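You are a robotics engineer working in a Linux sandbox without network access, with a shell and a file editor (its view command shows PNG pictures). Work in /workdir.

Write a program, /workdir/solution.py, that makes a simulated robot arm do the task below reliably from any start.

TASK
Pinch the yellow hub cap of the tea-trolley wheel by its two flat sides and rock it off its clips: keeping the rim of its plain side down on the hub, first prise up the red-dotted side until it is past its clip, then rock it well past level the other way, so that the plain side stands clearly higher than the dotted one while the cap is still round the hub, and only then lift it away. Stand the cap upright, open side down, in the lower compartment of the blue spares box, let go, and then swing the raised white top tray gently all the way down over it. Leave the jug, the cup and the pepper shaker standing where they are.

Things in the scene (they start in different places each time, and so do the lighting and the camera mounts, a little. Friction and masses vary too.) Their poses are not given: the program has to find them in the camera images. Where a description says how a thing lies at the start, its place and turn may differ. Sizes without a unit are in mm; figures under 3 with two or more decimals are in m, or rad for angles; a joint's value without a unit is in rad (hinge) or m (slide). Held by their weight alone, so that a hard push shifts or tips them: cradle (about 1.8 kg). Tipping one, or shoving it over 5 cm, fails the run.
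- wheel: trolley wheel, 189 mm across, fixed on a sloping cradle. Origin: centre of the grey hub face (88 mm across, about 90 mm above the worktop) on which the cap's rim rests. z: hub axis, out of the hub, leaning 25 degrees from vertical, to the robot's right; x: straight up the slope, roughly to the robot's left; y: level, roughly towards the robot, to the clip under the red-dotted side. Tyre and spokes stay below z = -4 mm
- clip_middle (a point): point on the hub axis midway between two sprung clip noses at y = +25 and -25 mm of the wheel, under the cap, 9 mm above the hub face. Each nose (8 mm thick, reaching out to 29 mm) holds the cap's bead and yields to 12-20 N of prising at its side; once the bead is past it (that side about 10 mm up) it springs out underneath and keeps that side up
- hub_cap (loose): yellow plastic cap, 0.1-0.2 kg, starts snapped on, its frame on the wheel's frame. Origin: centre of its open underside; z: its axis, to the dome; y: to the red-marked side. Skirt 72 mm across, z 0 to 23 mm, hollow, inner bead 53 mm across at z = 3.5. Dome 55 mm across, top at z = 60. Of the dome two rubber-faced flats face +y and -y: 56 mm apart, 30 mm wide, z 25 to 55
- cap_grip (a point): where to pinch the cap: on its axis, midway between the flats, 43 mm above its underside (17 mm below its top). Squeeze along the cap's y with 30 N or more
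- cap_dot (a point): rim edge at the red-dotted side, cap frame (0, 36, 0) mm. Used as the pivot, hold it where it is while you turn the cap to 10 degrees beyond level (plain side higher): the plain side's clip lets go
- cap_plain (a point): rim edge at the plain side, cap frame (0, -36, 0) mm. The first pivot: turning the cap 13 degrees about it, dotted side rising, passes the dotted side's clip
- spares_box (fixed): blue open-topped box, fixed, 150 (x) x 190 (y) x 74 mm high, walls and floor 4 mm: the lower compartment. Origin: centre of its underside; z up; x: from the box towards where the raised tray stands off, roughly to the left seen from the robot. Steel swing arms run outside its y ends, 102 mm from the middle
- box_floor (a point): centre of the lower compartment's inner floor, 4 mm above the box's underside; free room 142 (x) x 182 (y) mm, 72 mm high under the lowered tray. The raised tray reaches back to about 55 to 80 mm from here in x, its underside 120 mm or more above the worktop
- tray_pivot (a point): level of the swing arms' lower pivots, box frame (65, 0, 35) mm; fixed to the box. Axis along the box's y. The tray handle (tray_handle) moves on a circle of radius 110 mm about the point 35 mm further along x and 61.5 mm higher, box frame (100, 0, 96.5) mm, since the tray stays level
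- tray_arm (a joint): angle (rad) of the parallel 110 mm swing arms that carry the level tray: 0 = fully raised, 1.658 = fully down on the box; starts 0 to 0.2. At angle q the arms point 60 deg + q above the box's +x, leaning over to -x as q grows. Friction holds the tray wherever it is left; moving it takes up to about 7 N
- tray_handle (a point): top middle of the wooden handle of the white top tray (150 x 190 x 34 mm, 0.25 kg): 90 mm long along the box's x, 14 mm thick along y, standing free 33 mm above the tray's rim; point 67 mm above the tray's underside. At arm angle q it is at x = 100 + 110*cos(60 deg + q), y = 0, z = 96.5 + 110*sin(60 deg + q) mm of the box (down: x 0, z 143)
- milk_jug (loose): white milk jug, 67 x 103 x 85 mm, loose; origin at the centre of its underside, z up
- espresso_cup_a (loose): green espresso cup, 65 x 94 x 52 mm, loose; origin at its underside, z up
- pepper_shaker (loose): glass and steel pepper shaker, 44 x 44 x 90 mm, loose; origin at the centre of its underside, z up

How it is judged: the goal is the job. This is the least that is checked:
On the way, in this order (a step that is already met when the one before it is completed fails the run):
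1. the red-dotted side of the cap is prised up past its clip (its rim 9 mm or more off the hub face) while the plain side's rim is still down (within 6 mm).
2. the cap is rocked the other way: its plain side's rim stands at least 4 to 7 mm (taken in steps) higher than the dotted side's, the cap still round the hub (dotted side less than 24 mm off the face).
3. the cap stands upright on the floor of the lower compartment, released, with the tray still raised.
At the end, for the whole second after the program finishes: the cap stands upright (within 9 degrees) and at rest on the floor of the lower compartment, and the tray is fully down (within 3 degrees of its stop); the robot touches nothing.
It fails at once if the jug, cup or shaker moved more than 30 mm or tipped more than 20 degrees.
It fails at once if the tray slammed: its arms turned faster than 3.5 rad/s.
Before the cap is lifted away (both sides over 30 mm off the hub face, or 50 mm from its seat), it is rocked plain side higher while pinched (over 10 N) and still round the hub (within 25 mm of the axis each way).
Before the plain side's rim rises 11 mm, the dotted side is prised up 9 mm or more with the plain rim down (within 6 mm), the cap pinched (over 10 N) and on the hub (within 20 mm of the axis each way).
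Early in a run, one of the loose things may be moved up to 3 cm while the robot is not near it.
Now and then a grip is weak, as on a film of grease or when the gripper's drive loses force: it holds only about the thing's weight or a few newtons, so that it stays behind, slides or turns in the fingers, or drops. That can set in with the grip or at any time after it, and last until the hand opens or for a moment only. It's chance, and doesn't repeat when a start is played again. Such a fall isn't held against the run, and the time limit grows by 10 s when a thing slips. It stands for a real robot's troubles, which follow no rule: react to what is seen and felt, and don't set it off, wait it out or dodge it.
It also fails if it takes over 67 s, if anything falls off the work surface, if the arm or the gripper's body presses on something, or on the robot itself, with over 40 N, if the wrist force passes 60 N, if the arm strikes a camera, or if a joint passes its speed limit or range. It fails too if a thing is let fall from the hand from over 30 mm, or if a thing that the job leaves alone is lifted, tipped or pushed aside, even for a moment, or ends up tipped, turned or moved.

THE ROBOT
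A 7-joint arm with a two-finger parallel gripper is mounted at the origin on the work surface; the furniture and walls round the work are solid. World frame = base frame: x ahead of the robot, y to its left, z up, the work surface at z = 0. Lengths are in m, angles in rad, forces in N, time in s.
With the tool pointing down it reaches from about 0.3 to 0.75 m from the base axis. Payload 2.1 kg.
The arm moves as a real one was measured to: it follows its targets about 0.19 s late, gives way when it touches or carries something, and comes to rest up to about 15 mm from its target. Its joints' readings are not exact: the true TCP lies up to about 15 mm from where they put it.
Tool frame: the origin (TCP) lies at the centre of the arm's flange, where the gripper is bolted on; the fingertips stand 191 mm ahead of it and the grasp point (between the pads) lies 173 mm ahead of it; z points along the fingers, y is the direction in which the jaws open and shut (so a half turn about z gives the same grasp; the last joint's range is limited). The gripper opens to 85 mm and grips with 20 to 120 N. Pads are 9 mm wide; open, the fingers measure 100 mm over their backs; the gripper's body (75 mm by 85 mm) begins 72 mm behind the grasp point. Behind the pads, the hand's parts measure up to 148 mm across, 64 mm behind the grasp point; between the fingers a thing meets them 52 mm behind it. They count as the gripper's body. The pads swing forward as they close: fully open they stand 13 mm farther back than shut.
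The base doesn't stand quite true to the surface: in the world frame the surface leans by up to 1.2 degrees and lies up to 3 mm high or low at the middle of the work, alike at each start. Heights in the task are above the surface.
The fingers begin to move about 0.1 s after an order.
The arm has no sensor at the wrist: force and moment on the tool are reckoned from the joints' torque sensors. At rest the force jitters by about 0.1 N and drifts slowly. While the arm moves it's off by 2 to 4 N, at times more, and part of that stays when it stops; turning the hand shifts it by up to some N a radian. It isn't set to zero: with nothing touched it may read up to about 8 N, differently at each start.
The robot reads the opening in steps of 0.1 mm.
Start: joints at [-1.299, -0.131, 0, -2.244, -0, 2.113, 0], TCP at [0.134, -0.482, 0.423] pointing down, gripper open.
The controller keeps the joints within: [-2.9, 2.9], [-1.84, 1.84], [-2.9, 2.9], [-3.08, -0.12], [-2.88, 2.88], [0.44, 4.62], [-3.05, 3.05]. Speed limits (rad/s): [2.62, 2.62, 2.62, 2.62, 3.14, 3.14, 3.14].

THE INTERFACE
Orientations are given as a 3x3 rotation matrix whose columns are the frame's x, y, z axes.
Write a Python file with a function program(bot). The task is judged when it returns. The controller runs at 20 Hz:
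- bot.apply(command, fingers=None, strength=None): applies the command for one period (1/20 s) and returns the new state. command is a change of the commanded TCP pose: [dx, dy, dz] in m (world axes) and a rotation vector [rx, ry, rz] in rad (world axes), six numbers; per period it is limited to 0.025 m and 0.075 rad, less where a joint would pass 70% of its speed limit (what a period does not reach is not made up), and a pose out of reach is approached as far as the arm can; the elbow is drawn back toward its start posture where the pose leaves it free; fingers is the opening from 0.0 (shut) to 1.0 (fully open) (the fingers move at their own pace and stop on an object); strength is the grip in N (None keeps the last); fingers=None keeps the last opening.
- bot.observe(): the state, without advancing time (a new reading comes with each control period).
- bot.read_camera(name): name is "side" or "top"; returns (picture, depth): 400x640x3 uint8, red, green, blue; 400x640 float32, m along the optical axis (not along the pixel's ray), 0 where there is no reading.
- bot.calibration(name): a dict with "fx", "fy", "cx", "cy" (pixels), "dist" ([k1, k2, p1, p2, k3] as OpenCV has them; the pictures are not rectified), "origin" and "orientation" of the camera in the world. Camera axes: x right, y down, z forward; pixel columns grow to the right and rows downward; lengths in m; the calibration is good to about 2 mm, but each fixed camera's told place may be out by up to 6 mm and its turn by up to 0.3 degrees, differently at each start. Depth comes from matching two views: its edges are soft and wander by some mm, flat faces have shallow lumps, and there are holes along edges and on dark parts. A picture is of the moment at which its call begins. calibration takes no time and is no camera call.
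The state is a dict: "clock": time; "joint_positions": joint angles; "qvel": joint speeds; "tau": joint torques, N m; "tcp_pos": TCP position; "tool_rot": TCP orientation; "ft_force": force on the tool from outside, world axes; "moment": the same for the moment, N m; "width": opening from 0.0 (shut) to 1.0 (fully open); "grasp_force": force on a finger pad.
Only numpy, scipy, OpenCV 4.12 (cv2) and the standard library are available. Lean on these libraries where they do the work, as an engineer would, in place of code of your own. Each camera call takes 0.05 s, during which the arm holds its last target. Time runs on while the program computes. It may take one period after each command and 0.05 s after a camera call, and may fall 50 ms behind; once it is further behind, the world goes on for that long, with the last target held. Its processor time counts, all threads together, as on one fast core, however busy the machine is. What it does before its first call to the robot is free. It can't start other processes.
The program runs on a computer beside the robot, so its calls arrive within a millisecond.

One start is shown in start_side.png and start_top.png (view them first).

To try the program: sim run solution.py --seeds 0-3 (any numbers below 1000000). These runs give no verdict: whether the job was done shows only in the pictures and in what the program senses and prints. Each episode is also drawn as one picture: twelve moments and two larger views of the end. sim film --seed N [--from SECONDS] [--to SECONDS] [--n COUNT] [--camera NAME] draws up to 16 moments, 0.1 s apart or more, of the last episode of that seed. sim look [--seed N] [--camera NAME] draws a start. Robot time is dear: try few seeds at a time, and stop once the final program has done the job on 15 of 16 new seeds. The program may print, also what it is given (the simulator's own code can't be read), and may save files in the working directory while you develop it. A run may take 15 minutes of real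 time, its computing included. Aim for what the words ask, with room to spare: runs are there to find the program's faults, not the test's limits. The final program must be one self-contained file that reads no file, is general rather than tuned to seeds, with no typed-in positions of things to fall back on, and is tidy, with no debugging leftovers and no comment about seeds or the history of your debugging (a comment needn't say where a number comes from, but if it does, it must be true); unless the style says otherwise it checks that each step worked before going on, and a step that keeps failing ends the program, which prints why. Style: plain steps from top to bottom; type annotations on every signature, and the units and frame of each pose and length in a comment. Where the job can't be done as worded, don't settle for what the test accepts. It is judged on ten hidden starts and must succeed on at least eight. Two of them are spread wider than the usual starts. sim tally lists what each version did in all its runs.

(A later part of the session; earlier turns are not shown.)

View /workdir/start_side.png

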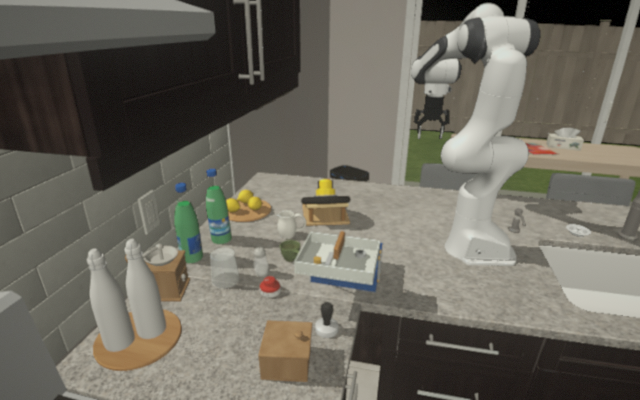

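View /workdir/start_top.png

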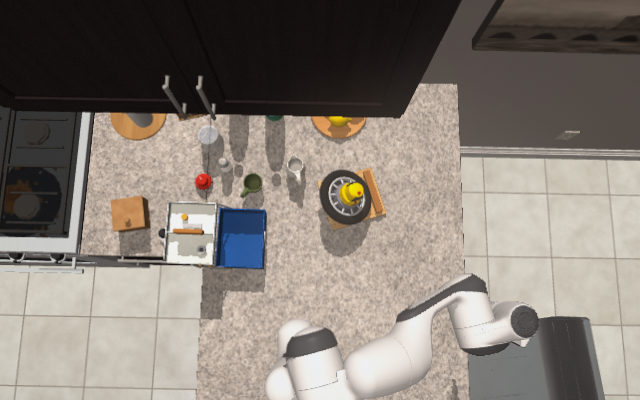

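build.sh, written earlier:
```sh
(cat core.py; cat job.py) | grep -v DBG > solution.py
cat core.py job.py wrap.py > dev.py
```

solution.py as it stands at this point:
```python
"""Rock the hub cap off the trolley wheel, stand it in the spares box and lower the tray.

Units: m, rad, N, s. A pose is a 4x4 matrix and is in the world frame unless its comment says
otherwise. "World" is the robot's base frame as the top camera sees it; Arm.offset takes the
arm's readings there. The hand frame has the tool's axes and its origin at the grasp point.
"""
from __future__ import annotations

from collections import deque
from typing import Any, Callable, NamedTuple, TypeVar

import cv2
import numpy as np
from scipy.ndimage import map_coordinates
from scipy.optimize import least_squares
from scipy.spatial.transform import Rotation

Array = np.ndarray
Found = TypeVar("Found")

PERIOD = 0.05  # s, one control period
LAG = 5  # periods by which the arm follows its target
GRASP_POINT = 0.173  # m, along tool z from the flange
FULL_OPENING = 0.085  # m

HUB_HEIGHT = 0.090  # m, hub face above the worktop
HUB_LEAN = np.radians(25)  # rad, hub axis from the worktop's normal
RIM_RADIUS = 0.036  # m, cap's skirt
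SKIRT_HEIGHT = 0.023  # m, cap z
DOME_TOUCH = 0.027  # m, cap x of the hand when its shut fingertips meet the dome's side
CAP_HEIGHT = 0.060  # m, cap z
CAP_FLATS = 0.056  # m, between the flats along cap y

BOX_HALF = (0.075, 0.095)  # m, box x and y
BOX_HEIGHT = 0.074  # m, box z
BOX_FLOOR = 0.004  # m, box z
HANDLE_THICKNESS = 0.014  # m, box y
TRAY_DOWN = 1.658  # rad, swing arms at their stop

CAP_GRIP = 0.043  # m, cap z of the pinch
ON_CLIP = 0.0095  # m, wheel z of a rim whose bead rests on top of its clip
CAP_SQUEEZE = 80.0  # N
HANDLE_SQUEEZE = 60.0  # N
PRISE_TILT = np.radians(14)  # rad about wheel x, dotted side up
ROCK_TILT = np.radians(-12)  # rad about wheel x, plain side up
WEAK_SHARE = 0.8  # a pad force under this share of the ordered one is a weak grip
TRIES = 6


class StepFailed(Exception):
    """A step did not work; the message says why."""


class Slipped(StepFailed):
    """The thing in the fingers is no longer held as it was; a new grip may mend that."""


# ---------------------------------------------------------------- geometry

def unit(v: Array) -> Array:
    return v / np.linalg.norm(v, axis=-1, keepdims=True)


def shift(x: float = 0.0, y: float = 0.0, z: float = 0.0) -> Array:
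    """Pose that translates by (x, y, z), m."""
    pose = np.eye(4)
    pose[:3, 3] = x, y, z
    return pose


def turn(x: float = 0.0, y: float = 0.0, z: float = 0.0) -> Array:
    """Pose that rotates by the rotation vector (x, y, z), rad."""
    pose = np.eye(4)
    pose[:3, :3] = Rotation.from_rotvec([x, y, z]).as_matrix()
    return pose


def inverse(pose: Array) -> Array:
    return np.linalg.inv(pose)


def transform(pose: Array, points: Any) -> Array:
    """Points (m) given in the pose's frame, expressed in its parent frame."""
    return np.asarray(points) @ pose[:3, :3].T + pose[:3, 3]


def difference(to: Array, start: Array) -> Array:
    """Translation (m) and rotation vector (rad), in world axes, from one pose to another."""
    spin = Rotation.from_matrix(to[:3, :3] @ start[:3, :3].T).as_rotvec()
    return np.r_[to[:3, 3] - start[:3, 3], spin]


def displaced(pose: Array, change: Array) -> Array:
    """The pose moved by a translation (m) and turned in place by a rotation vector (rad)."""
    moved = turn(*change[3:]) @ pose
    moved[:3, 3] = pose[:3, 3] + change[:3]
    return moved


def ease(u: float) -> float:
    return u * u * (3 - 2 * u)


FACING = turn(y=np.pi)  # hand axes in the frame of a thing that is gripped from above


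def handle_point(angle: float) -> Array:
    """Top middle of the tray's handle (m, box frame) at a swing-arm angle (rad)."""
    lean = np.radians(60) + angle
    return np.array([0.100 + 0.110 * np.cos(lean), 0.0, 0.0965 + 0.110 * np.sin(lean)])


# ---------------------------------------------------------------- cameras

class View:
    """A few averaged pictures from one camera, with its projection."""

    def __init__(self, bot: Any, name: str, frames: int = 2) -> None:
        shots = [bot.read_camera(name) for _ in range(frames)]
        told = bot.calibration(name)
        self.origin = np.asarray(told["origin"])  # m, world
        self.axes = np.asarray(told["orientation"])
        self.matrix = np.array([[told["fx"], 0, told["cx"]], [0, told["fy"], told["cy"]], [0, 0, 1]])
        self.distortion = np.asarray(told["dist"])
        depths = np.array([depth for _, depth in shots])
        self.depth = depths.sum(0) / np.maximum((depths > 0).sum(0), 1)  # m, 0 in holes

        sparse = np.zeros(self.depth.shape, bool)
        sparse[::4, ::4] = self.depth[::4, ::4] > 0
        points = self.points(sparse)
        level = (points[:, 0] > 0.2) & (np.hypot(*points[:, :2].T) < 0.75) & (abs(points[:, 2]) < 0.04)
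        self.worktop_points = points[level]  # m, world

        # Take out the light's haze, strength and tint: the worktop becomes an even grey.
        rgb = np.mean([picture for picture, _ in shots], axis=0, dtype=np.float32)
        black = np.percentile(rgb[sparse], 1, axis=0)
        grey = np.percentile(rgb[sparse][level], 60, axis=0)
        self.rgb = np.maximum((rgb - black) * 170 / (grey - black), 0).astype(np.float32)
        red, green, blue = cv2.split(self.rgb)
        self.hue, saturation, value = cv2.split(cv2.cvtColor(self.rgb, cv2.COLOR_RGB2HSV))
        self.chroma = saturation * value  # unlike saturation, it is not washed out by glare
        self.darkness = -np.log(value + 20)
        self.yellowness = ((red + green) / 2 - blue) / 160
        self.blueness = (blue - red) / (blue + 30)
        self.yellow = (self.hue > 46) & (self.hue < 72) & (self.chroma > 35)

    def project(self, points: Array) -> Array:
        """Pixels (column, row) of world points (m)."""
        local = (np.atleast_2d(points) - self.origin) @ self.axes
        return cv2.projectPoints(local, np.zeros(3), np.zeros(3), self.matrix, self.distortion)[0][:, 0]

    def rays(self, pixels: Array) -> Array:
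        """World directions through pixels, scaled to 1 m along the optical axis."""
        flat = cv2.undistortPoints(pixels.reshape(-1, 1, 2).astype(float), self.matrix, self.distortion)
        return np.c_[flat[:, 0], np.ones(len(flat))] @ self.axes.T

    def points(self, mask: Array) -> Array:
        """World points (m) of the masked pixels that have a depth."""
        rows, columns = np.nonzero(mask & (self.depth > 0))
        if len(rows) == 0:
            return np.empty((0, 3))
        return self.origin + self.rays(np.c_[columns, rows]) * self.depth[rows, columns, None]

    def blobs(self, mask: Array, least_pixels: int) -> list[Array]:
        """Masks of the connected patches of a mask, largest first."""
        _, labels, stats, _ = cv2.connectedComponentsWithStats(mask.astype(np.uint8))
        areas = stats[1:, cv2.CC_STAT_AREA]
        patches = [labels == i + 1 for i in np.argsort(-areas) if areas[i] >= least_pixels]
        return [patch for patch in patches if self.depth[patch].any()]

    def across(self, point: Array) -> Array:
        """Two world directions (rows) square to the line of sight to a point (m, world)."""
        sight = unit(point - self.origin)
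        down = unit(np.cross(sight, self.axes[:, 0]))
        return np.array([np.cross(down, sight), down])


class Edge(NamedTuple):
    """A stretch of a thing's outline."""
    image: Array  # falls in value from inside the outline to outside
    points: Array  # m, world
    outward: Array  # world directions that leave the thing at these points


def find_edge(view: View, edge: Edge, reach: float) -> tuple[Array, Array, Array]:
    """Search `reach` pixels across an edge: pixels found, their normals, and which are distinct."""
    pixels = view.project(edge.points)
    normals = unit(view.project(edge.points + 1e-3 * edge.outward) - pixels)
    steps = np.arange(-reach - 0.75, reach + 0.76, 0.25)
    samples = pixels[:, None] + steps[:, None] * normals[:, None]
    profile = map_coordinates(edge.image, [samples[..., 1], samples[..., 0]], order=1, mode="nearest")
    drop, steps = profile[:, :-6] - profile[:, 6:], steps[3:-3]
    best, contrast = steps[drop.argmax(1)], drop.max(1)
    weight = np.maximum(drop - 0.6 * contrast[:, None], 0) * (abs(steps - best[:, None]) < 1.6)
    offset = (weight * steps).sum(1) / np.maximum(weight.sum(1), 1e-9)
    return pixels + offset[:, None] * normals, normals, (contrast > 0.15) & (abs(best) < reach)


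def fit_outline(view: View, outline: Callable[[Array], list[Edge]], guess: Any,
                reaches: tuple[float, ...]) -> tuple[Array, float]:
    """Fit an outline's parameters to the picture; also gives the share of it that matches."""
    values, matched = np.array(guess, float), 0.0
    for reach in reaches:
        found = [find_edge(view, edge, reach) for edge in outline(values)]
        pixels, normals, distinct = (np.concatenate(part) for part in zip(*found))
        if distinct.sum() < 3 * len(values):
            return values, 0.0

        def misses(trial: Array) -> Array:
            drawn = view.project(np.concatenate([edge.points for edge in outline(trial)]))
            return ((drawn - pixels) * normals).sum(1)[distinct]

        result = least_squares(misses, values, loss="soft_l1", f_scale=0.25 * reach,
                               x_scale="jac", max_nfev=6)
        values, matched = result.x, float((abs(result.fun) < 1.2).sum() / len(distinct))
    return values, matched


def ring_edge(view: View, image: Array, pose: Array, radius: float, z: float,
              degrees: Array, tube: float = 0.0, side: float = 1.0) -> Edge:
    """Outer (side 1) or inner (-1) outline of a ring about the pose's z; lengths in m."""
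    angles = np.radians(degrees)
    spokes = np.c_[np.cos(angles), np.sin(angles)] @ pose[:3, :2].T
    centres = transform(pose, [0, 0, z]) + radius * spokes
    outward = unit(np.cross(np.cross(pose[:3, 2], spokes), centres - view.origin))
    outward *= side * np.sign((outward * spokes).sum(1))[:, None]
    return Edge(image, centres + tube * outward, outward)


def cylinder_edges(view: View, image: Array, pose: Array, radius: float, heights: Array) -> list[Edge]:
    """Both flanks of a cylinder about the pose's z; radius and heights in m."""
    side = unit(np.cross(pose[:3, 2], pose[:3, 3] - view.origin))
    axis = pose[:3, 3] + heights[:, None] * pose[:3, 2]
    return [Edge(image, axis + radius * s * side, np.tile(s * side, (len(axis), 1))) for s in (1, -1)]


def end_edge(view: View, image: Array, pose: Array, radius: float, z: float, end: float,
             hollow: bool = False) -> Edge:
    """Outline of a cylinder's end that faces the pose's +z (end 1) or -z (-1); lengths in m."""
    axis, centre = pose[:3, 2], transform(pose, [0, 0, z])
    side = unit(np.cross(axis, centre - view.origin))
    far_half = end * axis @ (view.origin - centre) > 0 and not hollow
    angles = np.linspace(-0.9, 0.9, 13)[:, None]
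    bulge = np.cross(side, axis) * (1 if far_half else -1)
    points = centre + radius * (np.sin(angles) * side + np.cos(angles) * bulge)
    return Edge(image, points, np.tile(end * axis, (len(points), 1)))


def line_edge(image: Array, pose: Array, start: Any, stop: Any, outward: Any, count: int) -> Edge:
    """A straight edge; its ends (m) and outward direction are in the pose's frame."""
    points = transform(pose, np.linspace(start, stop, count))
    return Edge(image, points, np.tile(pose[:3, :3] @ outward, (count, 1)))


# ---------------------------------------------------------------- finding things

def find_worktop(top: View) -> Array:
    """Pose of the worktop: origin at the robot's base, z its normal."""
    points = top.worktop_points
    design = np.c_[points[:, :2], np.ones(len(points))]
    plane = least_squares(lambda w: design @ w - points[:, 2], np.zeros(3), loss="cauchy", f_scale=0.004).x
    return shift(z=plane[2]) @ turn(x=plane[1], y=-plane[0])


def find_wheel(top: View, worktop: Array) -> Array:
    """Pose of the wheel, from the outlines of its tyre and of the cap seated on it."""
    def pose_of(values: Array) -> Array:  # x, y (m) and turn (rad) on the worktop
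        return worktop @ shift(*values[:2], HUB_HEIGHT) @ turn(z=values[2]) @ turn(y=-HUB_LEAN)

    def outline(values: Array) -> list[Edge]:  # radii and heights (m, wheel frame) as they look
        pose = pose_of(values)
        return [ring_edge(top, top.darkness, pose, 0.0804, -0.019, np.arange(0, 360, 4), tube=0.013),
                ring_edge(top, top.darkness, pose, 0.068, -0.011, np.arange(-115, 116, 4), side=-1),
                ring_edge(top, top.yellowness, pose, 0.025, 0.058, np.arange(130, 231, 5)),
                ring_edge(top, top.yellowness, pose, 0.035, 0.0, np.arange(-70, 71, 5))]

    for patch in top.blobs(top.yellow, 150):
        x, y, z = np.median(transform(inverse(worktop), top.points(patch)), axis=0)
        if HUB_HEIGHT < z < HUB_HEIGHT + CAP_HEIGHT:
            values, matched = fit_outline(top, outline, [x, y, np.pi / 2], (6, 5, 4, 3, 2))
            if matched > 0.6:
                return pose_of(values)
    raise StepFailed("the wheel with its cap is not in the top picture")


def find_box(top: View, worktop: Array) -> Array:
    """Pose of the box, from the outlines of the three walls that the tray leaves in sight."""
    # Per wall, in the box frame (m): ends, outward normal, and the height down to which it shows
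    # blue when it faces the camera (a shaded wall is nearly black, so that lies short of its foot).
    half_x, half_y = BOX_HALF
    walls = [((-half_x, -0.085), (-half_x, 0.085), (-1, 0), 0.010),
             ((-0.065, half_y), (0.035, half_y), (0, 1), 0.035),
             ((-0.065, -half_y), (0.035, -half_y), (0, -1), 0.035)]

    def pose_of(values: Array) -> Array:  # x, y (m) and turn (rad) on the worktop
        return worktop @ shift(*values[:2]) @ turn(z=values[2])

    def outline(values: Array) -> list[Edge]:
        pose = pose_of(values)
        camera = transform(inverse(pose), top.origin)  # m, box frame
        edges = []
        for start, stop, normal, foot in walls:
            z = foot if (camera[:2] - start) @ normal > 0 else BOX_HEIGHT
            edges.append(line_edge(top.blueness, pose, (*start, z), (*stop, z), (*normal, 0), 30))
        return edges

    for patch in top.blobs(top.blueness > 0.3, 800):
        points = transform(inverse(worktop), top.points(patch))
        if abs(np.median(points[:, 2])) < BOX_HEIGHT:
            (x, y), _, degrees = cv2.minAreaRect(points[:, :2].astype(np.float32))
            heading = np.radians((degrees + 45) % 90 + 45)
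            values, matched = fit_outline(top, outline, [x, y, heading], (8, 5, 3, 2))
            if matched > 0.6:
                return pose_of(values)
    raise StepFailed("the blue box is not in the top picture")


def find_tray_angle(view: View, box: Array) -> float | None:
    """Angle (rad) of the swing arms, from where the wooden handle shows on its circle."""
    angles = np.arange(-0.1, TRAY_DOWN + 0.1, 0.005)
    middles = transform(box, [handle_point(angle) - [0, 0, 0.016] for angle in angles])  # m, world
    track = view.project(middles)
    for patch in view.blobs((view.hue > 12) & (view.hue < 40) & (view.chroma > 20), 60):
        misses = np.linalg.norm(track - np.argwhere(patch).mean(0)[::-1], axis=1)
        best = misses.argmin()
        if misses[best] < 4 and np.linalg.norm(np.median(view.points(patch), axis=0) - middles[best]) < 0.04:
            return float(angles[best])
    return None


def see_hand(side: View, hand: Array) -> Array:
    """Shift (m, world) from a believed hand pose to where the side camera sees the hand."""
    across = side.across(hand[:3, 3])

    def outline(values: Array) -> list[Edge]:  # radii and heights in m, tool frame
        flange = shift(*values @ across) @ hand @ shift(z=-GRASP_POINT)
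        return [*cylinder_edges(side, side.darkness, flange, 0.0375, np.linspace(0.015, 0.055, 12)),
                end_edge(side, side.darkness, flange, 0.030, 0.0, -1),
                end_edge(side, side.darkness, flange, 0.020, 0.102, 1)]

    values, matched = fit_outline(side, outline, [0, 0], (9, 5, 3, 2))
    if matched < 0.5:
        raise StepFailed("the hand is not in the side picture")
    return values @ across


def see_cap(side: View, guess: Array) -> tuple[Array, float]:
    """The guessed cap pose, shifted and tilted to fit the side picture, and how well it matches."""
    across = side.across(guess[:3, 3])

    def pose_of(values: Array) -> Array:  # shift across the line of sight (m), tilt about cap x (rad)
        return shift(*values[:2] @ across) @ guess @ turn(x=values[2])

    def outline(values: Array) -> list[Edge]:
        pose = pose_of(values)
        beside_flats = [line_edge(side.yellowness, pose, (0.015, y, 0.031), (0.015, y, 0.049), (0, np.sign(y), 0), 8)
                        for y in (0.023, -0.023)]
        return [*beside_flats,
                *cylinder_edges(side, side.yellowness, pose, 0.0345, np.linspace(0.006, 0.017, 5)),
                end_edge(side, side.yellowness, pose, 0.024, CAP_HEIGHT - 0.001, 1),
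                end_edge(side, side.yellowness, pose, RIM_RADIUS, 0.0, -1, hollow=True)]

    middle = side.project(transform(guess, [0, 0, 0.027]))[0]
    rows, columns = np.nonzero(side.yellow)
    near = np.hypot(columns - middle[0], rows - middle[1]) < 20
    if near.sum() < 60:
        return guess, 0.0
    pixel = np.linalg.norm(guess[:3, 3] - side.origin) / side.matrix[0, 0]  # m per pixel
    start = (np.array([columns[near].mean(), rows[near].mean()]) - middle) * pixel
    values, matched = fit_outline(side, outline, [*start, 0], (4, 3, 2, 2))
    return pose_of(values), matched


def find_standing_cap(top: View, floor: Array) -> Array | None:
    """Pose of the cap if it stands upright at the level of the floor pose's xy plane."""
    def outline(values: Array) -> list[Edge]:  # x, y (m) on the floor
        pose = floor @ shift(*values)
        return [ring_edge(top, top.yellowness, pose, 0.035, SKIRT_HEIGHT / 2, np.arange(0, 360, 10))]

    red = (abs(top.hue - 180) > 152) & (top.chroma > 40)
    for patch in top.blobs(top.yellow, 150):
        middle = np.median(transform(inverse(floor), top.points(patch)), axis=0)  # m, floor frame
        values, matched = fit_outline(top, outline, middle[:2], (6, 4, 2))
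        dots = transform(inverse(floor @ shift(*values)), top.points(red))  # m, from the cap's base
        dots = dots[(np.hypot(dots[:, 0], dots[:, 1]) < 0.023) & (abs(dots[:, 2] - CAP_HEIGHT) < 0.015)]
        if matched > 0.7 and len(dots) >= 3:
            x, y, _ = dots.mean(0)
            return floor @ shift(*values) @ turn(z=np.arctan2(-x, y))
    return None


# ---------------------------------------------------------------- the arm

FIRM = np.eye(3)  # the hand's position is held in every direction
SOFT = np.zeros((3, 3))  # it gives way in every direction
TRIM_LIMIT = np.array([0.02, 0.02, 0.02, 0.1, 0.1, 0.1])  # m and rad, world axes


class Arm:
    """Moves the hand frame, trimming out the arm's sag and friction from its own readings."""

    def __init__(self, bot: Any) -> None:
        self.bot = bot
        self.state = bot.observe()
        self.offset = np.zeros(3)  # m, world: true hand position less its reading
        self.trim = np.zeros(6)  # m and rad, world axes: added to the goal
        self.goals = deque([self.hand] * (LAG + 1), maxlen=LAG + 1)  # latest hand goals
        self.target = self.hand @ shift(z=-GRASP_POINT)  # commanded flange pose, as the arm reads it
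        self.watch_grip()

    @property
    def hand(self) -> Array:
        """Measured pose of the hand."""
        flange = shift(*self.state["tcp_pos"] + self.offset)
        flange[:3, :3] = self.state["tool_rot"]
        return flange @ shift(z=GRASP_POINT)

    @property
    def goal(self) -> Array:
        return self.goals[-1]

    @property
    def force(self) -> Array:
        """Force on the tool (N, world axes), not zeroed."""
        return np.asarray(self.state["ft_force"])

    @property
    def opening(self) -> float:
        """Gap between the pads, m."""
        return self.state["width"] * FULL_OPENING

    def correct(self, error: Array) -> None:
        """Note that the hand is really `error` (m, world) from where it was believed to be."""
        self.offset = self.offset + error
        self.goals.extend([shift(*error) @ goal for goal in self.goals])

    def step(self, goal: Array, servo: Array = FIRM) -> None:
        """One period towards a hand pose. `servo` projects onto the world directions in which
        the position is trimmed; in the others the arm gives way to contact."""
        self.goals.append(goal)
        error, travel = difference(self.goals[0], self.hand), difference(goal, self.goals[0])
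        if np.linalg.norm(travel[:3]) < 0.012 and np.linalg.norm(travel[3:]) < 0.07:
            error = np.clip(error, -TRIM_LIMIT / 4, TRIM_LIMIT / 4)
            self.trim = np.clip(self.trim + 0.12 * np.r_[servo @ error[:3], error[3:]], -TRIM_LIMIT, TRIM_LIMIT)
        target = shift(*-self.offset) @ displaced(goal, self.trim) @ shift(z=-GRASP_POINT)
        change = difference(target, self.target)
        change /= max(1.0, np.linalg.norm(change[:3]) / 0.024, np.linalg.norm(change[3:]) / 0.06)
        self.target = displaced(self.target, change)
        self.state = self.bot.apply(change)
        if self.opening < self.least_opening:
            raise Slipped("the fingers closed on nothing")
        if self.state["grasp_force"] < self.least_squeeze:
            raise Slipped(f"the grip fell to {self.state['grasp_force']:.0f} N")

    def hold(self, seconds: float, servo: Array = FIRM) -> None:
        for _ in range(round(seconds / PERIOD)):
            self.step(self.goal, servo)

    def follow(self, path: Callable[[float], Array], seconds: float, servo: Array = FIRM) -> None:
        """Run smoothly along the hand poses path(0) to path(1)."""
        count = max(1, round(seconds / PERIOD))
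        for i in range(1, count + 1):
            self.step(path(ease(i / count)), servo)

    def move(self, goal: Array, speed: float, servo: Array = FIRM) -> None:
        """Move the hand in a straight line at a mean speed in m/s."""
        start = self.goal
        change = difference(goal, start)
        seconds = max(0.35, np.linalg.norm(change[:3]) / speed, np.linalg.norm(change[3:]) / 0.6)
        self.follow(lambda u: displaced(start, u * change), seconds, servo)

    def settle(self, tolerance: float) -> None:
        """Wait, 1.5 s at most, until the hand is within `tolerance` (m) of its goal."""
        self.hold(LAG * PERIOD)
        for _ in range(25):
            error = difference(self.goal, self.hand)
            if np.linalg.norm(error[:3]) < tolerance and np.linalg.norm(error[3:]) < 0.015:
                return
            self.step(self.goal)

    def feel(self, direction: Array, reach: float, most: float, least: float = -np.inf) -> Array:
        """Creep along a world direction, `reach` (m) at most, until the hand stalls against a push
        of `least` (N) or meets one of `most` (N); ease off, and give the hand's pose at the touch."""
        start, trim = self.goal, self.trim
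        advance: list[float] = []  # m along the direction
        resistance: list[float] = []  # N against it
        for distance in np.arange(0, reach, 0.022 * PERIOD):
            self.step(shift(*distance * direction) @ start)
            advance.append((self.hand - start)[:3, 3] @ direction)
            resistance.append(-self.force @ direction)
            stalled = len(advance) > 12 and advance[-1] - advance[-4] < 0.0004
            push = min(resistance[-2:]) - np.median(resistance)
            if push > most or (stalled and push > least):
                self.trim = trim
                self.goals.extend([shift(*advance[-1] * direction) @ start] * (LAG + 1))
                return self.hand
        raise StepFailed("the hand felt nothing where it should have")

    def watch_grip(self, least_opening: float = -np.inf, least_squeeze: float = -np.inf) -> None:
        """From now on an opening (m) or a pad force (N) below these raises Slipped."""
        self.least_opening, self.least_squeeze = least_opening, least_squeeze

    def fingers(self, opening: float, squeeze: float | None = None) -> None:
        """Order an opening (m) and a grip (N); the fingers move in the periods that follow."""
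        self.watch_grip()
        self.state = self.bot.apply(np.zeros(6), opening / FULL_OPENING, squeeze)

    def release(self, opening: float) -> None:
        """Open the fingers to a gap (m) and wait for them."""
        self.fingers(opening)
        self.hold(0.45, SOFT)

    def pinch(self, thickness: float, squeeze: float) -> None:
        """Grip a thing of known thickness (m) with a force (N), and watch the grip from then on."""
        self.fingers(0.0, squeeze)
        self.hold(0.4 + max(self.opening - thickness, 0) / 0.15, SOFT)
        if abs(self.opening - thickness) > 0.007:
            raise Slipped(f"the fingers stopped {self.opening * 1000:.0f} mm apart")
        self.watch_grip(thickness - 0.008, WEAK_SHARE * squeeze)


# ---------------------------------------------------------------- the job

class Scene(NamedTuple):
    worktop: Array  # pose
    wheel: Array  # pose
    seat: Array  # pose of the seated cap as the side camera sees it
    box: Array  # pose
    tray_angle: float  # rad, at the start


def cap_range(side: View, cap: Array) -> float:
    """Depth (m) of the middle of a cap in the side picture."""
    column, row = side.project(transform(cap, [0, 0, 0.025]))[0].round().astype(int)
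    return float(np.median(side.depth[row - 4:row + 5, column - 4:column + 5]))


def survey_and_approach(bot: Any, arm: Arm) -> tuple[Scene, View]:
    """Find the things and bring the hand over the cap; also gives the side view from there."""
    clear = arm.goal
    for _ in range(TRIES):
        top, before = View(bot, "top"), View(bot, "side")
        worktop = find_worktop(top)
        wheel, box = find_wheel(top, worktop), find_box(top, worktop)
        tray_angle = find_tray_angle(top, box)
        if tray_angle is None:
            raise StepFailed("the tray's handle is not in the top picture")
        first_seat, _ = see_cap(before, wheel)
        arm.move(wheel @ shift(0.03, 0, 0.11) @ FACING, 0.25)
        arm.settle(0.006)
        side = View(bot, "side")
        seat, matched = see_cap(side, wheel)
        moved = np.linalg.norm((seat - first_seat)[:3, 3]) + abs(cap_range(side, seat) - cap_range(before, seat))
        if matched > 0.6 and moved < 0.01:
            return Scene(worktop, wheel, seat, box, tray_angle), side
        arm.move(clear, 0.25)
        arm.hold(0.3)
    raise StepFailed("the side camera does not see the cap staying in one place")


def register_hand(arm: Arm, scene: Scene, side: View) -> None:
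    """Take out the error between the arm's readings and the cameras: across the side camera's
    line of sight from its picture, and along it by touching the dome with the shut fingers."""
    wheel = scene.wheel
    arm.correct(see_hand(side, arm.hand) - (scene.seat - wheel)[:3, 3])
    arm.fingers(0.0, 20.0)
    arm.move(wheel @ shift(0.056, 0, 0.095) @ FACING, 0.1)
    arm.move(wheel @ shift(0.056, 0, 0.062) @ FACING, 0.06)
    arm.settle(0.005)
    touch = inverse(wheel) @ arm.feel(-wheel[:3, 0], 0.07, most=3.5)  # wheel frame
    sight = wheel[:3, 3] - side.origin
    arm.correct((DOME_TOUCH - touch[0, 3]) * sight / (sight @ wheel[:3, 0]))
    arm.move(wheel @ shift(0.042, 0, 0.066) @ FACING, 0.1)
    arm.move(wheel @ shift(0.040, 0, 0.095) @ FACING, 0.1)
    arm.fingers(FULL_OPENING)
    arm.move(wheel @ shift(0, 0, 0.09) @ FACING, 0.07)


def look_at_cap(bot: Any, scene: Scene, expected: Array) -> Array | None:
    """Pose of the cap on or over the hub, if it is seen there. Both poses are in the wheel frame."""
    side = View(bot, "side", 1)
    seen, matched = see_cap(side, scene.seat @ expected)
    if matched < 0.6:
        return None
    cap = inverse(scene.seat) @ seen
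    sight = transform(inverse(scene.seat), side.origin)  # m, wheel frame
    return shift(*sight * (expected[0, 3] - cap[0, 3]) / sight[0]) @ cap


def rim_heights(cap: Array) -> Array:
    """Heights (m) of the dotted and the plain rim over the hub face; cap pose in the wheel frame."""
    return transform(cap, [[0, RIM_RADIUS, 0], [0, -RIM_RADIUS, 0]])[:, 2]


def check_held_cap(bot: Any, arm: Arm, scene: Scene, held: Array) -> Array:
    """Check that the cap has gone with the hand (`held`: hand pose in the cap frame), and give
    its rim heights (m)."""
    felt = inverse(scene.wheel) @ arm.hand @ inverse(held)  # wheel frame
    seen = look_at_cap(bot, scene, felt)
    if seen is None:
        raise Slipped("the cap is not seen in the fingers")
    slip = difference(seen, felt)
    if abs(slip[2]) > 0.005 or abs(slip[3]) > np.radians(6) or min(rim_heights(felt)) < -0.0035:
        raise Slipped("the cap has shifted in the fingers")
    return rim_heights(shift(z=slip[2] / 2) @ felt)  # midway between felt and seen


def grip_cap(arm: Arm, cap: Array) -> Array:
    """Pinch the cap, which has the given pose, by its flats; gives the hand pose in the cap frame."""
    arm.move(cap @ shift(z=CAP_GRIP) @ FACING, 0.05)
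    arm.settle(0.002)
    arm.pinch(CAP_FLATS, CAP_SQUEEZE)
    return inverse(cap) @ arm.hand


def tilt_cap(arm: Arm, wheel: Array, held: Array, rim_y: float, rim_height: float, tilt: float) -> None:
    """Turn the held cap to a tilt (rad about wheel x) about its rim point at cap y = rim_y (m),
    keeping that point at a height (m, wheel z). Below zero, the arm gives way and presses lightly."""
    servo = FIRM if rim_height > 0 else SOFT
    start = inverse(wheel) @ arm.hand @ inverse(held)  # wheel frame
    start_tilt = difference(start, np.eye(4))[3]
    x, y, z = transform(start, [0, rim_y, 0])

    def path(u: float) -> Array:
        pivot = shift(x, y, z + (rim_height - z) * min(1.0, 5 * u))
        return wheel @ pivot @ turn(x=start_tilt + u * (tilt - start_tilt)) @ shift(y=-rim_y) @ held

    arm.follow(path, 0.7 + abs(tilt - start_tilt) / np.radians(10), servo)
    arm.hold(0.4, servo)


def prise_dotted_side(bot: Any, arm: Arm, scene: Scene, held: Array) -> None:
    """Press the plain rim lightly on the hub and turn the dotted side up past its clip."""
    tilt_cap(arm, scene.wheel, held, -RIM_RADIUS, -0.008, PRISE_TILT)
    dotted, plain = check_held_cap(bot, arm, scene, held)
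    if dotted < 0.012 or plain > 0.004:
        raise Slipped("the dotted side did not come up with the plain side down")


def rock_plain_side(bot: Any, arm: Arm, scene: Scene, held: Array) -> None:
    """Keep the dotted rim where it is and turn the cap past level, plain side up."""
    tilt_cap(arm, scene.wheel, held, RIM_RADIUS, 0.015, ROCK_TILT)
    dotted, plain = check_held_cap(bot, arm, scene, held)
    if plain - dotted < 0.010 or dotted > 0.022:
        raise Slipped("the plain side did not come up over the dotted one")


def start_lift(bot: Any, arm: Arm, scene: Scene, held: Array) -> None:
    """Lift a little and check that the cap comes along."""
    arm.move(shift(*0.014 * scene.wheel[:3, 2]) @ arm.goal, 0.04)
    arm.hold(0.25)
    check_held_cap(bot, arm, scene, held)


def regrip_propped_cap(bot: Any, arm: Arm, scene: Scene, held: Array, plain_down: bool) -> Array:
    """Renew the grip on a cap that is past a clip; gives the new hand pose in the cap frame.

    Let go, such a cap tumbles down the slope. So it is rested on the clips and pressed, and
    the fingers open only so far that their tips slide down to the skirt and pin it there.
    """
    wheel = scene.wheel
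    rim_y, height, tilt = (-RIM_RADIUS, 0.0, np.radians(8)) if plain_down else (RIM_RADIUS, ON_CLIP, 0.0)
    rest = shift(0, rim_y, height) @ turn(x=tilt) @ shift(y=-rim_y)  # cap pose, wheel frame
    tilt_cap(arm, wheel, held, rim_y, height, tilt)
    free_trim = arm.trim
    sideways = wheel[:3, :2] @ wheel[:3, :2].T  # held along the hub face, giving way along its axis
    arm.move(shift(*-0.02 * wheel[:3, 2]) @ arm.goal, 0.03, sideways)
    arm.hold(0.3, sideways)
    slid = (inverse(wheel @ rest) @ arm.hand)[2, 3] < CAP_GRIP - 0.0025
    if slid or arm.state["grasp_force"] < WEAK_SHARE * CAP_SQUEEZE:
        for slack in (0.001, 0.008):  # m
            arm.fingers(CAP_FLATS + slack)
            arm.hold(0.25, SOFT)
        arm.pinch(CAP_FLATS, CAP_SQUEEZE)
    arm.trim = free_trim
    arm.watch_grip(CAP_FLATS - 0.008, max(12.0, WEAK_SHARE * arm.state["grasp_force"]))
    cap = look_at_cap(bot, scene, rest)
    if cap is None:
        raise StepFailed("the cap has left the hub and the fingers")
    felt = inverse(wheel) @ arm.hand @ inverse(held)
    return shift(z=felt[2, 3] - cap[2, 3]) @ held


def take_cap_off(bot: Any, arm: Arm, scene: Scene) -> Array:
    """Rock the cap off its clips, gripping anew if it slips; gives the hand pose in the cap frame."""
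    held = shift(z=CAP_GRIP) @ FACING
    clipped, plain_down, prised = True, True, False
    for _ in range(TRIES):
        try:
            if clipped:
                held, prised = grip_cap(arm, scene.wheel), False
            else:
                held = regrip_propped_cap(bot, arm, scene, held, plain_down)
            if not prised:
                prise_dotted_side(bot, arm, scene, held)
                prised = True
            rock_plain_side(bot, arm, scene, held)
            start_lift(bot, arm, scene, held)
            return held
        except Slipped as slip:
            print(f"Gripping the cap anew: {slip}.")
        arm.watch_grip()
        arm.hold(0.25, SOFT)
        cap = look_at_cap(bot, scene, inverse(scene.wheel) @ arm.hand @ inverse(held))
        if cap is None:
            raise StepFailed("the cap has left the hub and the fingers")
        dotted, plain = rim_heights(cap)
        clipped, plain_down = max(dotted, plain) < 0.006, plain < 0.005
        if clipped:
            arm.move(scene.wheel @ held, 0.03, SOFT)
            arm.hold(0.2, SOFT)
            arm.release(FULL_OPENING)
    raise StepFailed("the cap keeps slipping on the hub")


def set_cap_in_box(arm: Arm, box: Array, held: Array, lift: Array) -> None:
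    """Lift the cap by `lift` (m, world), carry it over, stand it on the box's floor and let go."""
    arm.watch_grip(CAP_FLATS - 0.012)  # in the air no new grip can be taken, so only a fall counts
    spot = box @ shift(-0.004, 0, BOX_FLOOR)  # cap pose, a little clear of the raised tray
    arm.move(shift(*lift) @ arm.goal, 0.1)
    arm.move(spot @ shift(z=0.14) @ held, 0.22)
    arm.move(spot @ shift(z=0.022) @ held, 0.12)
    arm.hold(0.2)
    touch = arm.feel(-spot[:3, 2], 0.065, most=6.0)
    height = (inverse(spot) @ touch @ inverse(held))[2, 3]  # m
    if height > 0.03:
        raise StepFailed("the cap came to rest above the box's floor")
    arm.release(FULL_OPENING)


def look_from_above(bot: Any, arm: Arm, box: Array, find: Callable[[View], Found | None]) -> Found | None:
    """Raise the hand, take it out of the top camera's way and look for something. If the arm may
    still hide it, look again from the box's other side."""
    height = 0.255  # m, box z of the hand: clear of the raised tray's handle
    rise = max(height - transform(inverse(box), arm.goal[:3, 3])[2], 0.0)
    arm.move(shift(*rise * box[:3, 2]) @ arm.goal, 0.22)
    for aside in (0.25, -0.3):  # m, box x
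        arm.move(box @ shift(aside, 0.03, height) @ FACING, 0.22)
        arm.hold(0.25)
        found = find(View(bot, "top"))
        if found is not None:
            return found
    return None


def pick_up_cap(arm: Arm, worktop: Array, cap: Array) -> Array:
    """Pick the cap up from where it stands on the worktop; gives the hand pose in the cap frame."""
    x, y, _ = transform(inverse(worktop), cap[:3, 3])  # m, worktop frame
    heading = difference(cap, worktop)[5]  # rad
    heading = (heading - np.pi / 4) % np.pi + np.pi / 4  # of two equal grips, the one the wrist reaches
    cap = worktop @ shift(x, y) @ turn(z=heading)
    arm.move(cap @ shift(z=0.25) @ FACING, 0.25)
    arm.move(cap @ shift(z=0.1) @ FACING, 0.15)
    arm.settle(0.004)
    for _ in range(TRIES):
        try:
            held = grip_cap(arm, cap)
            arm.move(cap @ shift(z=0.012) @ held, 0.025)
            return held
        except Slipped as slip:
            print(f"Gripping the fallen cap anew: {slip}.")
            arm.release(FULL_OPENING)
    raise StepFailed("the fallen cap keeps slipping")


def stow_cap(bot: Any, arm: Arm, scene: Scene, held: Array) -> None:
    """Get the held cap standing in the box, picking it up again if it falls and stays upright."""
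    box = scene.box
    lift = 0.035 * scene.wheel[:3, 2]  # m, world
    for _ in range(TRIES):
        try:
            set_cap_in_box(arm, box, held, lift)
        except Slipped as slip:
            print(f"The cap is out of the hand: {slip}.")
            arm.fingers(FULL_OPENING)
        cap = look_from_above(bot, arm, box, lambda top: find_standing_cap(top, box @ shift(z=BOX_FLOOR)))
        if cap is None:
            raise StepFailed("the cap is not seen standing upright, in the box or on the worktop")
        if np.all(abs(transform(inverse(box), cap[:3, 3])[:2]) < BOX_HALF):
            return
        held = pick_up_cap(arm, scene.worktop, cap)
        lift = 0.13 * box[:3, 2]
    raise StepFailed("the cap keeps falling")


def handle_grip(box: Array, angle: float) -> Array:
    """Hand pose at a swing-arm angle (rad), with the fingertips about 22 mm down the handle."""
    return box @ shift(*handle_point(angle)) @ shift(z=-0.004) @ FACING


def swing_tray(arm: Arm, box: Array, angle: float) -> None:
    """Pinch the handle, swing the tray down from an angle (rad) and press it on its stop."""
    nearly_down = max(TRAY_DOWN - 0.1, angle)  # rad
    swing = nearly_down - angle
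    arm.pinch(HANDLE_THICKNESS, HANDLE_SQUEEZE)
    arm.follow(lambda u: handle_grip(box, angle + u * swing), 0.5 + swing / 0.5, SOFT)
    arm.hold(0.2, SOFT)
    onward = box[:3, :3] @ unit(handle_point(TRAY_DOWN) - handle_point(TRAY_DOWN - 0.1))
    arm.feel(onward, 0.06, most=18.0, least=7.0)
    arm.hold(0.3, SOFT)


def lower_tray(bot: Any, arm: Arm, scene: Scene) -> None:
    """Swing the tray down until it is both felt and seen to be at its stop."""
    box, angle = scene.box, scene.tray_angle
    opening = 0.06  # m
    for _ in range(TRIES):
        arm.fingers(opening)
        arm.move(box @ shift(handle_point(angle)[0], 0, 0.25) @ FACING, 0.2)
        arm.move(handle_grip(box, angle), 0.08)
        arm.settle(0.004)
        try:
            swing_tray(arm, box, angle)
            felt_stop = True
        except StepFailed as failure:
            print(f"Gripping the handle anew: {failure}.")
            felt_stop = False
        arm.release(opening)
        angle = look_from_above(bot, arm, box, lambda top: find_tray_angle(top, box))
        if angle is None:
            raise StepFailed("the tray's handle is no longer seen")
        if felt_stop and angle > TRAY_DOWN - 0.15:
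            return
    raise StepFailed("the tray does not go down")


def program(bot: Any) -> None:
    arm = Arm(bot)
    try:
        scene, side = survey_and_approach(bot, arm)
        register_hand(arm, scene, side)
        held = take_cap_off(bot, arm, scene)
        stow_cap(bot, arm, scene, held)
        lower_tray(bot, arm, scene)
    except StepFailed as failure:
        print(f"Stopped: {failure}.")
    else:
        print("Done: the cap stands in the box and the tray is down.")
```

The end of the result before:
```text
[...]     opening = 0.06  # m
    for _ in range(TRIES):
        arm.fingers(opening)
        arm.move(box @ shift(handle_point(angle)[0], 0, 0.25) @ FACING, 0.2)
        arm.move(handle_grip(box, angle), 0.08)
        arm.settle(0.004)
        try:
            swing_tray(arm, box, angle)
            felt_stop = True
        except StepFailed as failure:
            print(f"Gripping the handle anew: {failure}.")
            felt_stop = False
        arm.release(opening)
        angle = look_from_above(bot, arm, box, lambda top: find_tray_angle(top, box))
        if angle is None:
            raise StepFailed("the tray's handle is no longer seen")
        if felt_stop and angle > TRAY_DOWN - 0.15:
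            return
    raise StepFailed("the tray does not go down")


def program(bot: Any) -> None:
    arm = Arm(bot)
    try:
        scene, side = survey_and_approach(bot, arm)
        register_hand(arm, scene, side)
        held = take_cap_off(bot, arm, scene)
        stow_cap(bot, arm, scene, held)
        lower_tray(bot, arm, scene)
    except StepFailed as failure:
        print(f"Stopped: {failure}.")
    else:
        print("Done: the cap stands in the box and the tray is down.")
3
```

```bash
cd /workdir; python3 - <<'E'
def rep(a,b):
    global s
    assert a in s,a
    s=s.replace(a,b)
s=open('core.py').read()
rep('''Units: m, rad, N, s. A pose is a 4x4 matrix and is in the world frame unless its comment says
otherwise. "World" is the robot's base frame as the top camera sees it; Arm.offset takes the
arm's readings there. The hand frame has the tool's axes and its origin at the grasp point.
''','''Units: m, rad, N, s. A pose is a 4x4 matrix and is in the world frame unless its comment says
otherwise; in `frame @ shift(x, y, z)` the lengths are in that frame. "World" is the robot's base
frame as the top camera sees it; Arm.offset takes the arm's readings there. The hand frame has the
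tool's axes and its origin at the grasp point; `held` is always the hand's pose in the cap's frame.
The steps of the job are listed in program(), at the end.
''')
rep("def unit(v: Array) -> Array:\n",'def unit(v: Array) -> Array:\n    """The vector, or each row of them, scaled to length 1."""\n')
rep("def ease(u: float) -> float:\n",'def ease(u: float) -> float:\n    """Progress from 0 to 1 that starts and ends at rest."""\n')
rep("        self.rgb = np.maximum(","        rgb = np.maximum("); rep("cv2.split(self.rgb)","cv2.split(rgb)"); rep("cvtColor(self.rgb,","cvtColor(rgb,")
rep("    def outline(values: Array) -> list[Edge]:\n        pose = pose_of(values)\n        beside","    def outline(values: Array) -> list[Edge]:  # lengths in m, cap frame\n        pose = pose_of(values)\n        beside")
rep("        x, y, z = np.median(transform(inverse(worktop), top.points(patch)), axis=0)","        x, y, z = np.median(transform(inverse(worktop), top.points(patch)), axis=0)  # m, worktop frame")
rep("        points = transform(inverse(worktop), top.points(patch))","        points = transform(inverse(worktop), top.points(patch))  # m, worktop frame")
rep('''        if misses[best] < 4 and np.linalg.norm(np.median(view.points(patch), axis=0) - middles[best]) < 0.04:''','''        distance = np.linalg.norm(np.median(view.points(patch), axis=0) - middles[best])  # m
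        if misses[best] < 4 and distance < 0.04:''')
rep("np.argwhere(patch).mean(0)[::-1], axis=1)","np.argwhere(patch).mean(0)[::-1], axis=1)  # pixels")
open('core.py','w').write(s)
s=open('job.py').read()
rep('''            self.trim = np.clip(self.trim + 0.12 * np.r_[servo @ error[:3], error[3:]], -TRIM_LIMIT, TRIM_LIMIT)
''','''            error[:3] = servo @ error[:3]
            self.trim = np.clip(self.trim + 0.12 * error, -TRIM_LIMIT, TRIM_LIMIT)
''')
rep("np.linalg.norm(travel[3:]) < 0.07:","np.linalg.norm(travel[3:]) < 0.07:  # m, rad: moving slowly")
rep('''        moved = np.linalg.norm((seat - first_seat)[:3, 3]) + abs(cap_range(side, seat) - cap_range(before, seat))
''','''        moved = np.linalg.norm((seat - first_seat)[:3, 3])  # m, across the line of sight
        moved += abs(cap_range(side, seat) - cap_range(before, seat))  # and along it
''')
rep("    clear = arm.goal\n","    clear = arm.goal  # hand pose that leaves the top camera a free view\n")
rep("shift(0.03, 0, 0.11) @ FACING, 0.25)","shift(0.03, 0, 0.11) @ FACING, 0.25)  # m, wheel frame: over the cap")
rep("shift(0.056, 0, 0.095) @ FACING, 0.1)","shift(0.056, 0, 0.095) @ FACING, 0.1)  # m, wheel frame: up the slope")
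rep("shift(0.056, 0, 0.062) @ FACING, 0.06)","shift(0.056, 0, 0.062) @ FACING, 0.06)  # fingertips down beside the dome")
rep("    sight = wheel[:3, 3] - side.origin\n","    sight = wheel[:3, 3] - side.origin  # m, world\n")
rep("shift(0.042, 0, 0.066) @ FACING, 0.1)","shift(0.042, 0, 0.066) @ FACING, 0.1)  # m, wheel frame: back off")
rep("shift(0.040, 0, 0.095) @ FACING, 0.1)","shift(0.040, 0, 0.095) @ FACING, 0.1)  # rise above the dome")
rep("shift(0, 0, 0.09) @ FACING, 0.07)","shift(0, 0, 0.09) @ FACING, 0.07)  # over to the hub's axis")
rep("    slip = difference(seen, felt)\n","    slip = difference(seen, felt)  # m and rad, wheel axes\n")
rep('''    """Check that the cap has gone with the hand (`held`: hand pose in the cap frame), and give
    its rim heights (m)."""''','''    """Check that the cap has gone with the hand, and give its rim heights (m, wheel z)."""''')
rep("Below zero, the arm gives way and presses lightly.\"\"\"","On the hub face or aimed below it, the arm gives\n    way instead, so that the rim is pressed down lightly.\"\"\"")
rep("    x, y, z = transform(start, [0, rim_y, 0])","    x, y, z = transform(start, [0, rim_y, 0])  # m, wheel frame")
rep("@ arm.goal, 0.04)\n    arm.hold(0.25)","@ arm.goal, 0.04)  # m, along the hub's axis\n    arm.hold(0.25)")
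rep("@ arm.goal, 0.03, sideways)","@ arm.goal, 0.03, sideways)  # aimed 0.02 m too low")
rep("    felt = inverse(wheel) @ arm.hand @ inverse(held)\n","    felt = inverse(wheel) @ arm.hand @ inverse(held)  # wheel frame\n")
rep("        dotted, plain = rim_heights(cap)\n","        dotted, plain = rim_heights(cap)  # m, wheel z\n")
rep("shift(z=0.14) @ held, 0.22)","shift(z=0.14) @ held, 0.22)  # m over the floor: clear of the tyre and the walls")
rep("shift(z=0.022) @ held, 0.12)","shift(z=0.022) @ held, 0.12)  # the rest of the way is felt")
rep("shift(z=0.25) @ FACING, 0.25)","shift(z=0.25) @ FACING, 0.25)  # m, cap z: clear of the tray and the wheel")
rep("shift(z=0.012) @ held, 0.025)","shift(z=0.012) @ held, 0.025)  # m, cap z: the start of the lift")
rep("        lift = 0.13 * box[:3, 2]","        lift = 0.13 * box[:3, 2]  # m, world")
rep("0, 0.25) @ FACING, 0.2)","0, 0.25) @ FACING, 0.2)  # m, box frame: over the handle")
rep("handle_point(TRAY_DOWN - 0.1))","handle_point(TRAY_DOWN - 0.1))  # world")
rep("def program(bot: Any) -> None:\n",'def program(bot: Any) -> None:\n    """Do the job; a step that keeps failing ends it, with the reason printed."""\n')
rep("    def hold(self, seconds: float, servo: Array = FIRM) -> None:\n",'    def hold(self, seconds: float, servo: Array = FIRM) -> None:\n        """Keep the present goal for a while."""\n')
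rep("class Scene(NamedTuple):\n",'class Scene(NamedTuple):\n    """Where the things were found; poses in the world frame."""\n')
rep("    worktop: Array  # pose\n    wheel: Array  # pose\n","    worktop: Array\n    wheel: Array\n"); rep("    box: Array  # pose\n","    box: Array\n")
open('job.py','w').write(s)
E
sh build.sh; awk 'length>112' solution.py; sed -n 322,400p solution.py; sim run solution.py --seeds 1000-1007 | grep -v printed
```

```text
        beside_flats = [line_edge(side.yellowness, pose, (0.015, y, 0.031), (0.015, y, 0.049), (0, np.sign(y), 0), 8)
def find_tray_angle(view: View, box: Array) -> float | None:
    """Angle (rad) of the swing arms, from where the wooden handle shows on its circle."""
    angles = np.arange(-0.1, TRAY_DOWN + 0.1, 0.005)
    middles = transform(box, [handle_point(angle) - [0, 0, 0.016] for angle in angles])  # m, world
    track = view.project(middles)
    for patch in view.blobs((view.hue > 12) & (view.hue < 40) & (view.chroma > 20), 60):
        misses = np.linalg.norm(track - np.argwhere(patch).mean(0)[::-1], axis=1)  # pixels
        best = misses.argmin()
        distance = np.linalg.norm(np.median(view.points(patch), axis=0) - middles[best])  # m
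        if misses[best] < 4 and distance < 0.04:
            return float(angles[best])
    return None


def see_hand(side: View, hand: Array) -> Array:
    """Shift (m, world) from a believed hand pose to where the side camera sees the hand."""
    across = side.across(hand[:3, 3])

    def outline(values: Array) -> list[Edge]:  # radii and heights in m, tool frame
        flange = shift(*values @ across) @ hand @ shift(z=-GRASP_POINT)
        return [*cylinder_edges(side, side.darkness, flange, 0.0375, np.linspace(0.015, 0.055, 12)),
                end_edge(side, side.darkness, flange, 0.030, 0.0, -1),
                end_edge(side, side.darkness, flange, 0.020, 0.102, 1)]

    values, matched = fit_outline(side, outline, [0, 0], (9, 5, 3, 2))
    if matched < 0.5:
        raise StepFailed("the hand is not in the side picture")
    return values @ across


def see_cap(side: View, guess: Array) -> tuple[Array, float]:
    """The guessed cap pose, shifted and tilted to fit the side picture, and how well it matches."""
    across = side.across(guess[:3, 3])

    def pose_of(values: Array) -> Array:  # shift across the line of sight (m), tilt about cap x (rad)
        return shift(*values[:2] @ across) @ guess @ turn(x=values[2])

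    def outline(values: Array) -> list[Edge]:  # lengths in m, cap frame
        pose = pose_of(values)
        beside_flats = [line_edge(side.yellowness, pose, (0.015, y, 0.031), (0.015, y, 0.049), (0, np.sign(y), 0), 8)
                        for y in (0.023, -0.023)]
        return [*beside_flats,
                *cylinder_edges(side, side.yellowness, pose, 0.0345, np.linspace(0.006, 0.017, 5)),
                end_edge(side, side.yellowness, pose, 0.024, CAP_HEIGHT - 0.001, 1),
                end_edge(side, side.yellowness, pose, RIM_RADIUS, 0.0, -1, hollow=True)]

    middle = side.project(transform(guess, [0, 0, 0.027]))[0]
    rows, columns = np.nonzero(side.yellow)
    near = np.hypot(columns - middle[0], rows - middle[1]) < 20
    if near.sum() < 60:
        return guess, 0.0
    pixel = np.linalg.norm(guess[:3, 3] - side.origin) / side.matrix[0, 0]  # m per pixel
    start = (np.array([columns[near].mean(), rows[near].mean()]) - middle) * pixel
    values, matched = fit_outline(side, outline, [*start, 0], (4, 3, 2, 2))
    return pose_of(values), matched


def find_standing_cap(top: View, floor: Array) -> Array | None:
    """Pose of the cap if it stands upright at the level of the floor pose's xy plane."""
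    def outline(values: Array) -> list[Edge]:  # x, y (m) on the floor
        pose = floor @ shift(*values)
        return [ring_edge(top, top.yellowness, pose, 0.035, SKIRT_HEIGHT / 2, np.arange(0, 360, 10))]

    red = (abs(top.hue - 180) > 152) & (top.chroma > 40)
    for patch in top.blobs(top.yellow, 150):
        middle = np.median(transform(inverse(floor), top.points(patch)), axis=0)  # m, floor frame
        values, matched = fit_outline(top, outline, middle[:2], (6, 4, 2))
        dots = transform(inverse(floor @ shift(*values)), top.points(red))  # m, from the cap's base
        dots = dots[(np.hypot(dots[:, 0], dots[:, 1]) < 0.023) & (abs(dots[:, 2] - CAP_HEIGHT) < 0.015)]
        if matched > 0.7 and len(dots) >= 3:
            x, y, _ = dots.mean(0)
            return floor @ shift(*values) @ turn(z=np.arctan2(-x, y))
    return None


# ---------------------------------------------------------------- the arm

FIRM = np.eye(3)  # the hand's position is held in every direction
SOFT = np.zeros((3, 3))  # it gives way in every direction
seed 1000: ran (36.16 s, 0.21 s of it while the program computed)
  peaks (forces smoothed over 0.04 s; joint_speed as a share of its limit): {'wrist_N': 10.13, 'joint_speed': 0.31}
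    Done: the cap stands in the box and the tray is down.
seed 1001: ran (35.54 s, 0.19 s of it while the program computed)
  peaks (forces smoothed over 0.04 s; joint_speed as a share of its limit): {'wrist_N': 10.1, 'joint_speed': 0.34}
    Done: the cap stands in the box and the tray is down.
seed 1002: ran (36.45 s, 0.15 s of it while the program computed)
  peaks (forces smoothed over 0.04 s; joint_speed as a share of its limit): {'wrist_N': 17.45, 'joint_speed': 0.3}
    Done: the cap stands in the box and the tray is down.
seed 1003: ran (34.95 s, 0.2 s of it while the program computed)
  peaks (forces smoothed over 0.04 s; joint_speed as a share of its limit): {'wrist_N': 10.13, 'joint_speed': 0.46}
    Done: the cap stands in the box and the tray is down.
seed 1004: ran (34.99 s, 0.19 s of it while the program computed)
  peaks (forces smoothed over 0.04 s; joint_speed as a share of its limit): {'wrist_N': 9.46, 'joint_speed': 0.31}
    Done: the cap stands in the box and the tray is down.
seed 1005: ran (34.95 s, 0.25 s of it while the program computed)
  peaks (forces smoothed over 0.04 s; joint_speed as a share of its limit): {'wrist_N': 10.25, 'joint_speed': 0.37}
    Done: the cap stands in the box and the tray is down.
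seed 1006: ran (41.73 s, 0.18 s of it while the program computed)
  peaks (forces smoothed over 0.04 s; joint_speed as a share of its limit): {'wrist_N': 11.71, 'joint_speed': 0.31}
    Gripping the cap anew: the grip fell to 15 N.
    Gripping the cap anew: the grip fell to 21 N.
    Done: the cap stands in the box and the tray is down.
seed 1007: ran (39.35 s, 0.2 s of it while the program computed)
  peaks (forces smoothed over 0.04 s; joint_speed as a share of its limit): {'wrist_N': 14.11, 'joint_speed': 0.4}
    Gripping the cap anew: the grip fell to 28 N.
    Done: the cap stands in the box and the tray is down.
seed 1000 drawn, picture: /workdir/pics/film_118_1000.png
seed 1001 drawn, picture: /workdir/pics/film_118_1001.png
seed 1002 drawn, picture: /workdir/pics/film_118_1002.png
seed 1003 drawn, picture: /workdir/pics/film_118_1003.png
seed 1004 drawn, picture: /workdir/pics/film_118_1004.png
seed 1005 drawn, picture: /workdir/pics/film_118_1005.png
seed 1006 drawn, picture: /workdir/pics/film_118_1006.png
seed 1007 drawn, picture: /workdir/pics/film_118_1007.png
8 run
```

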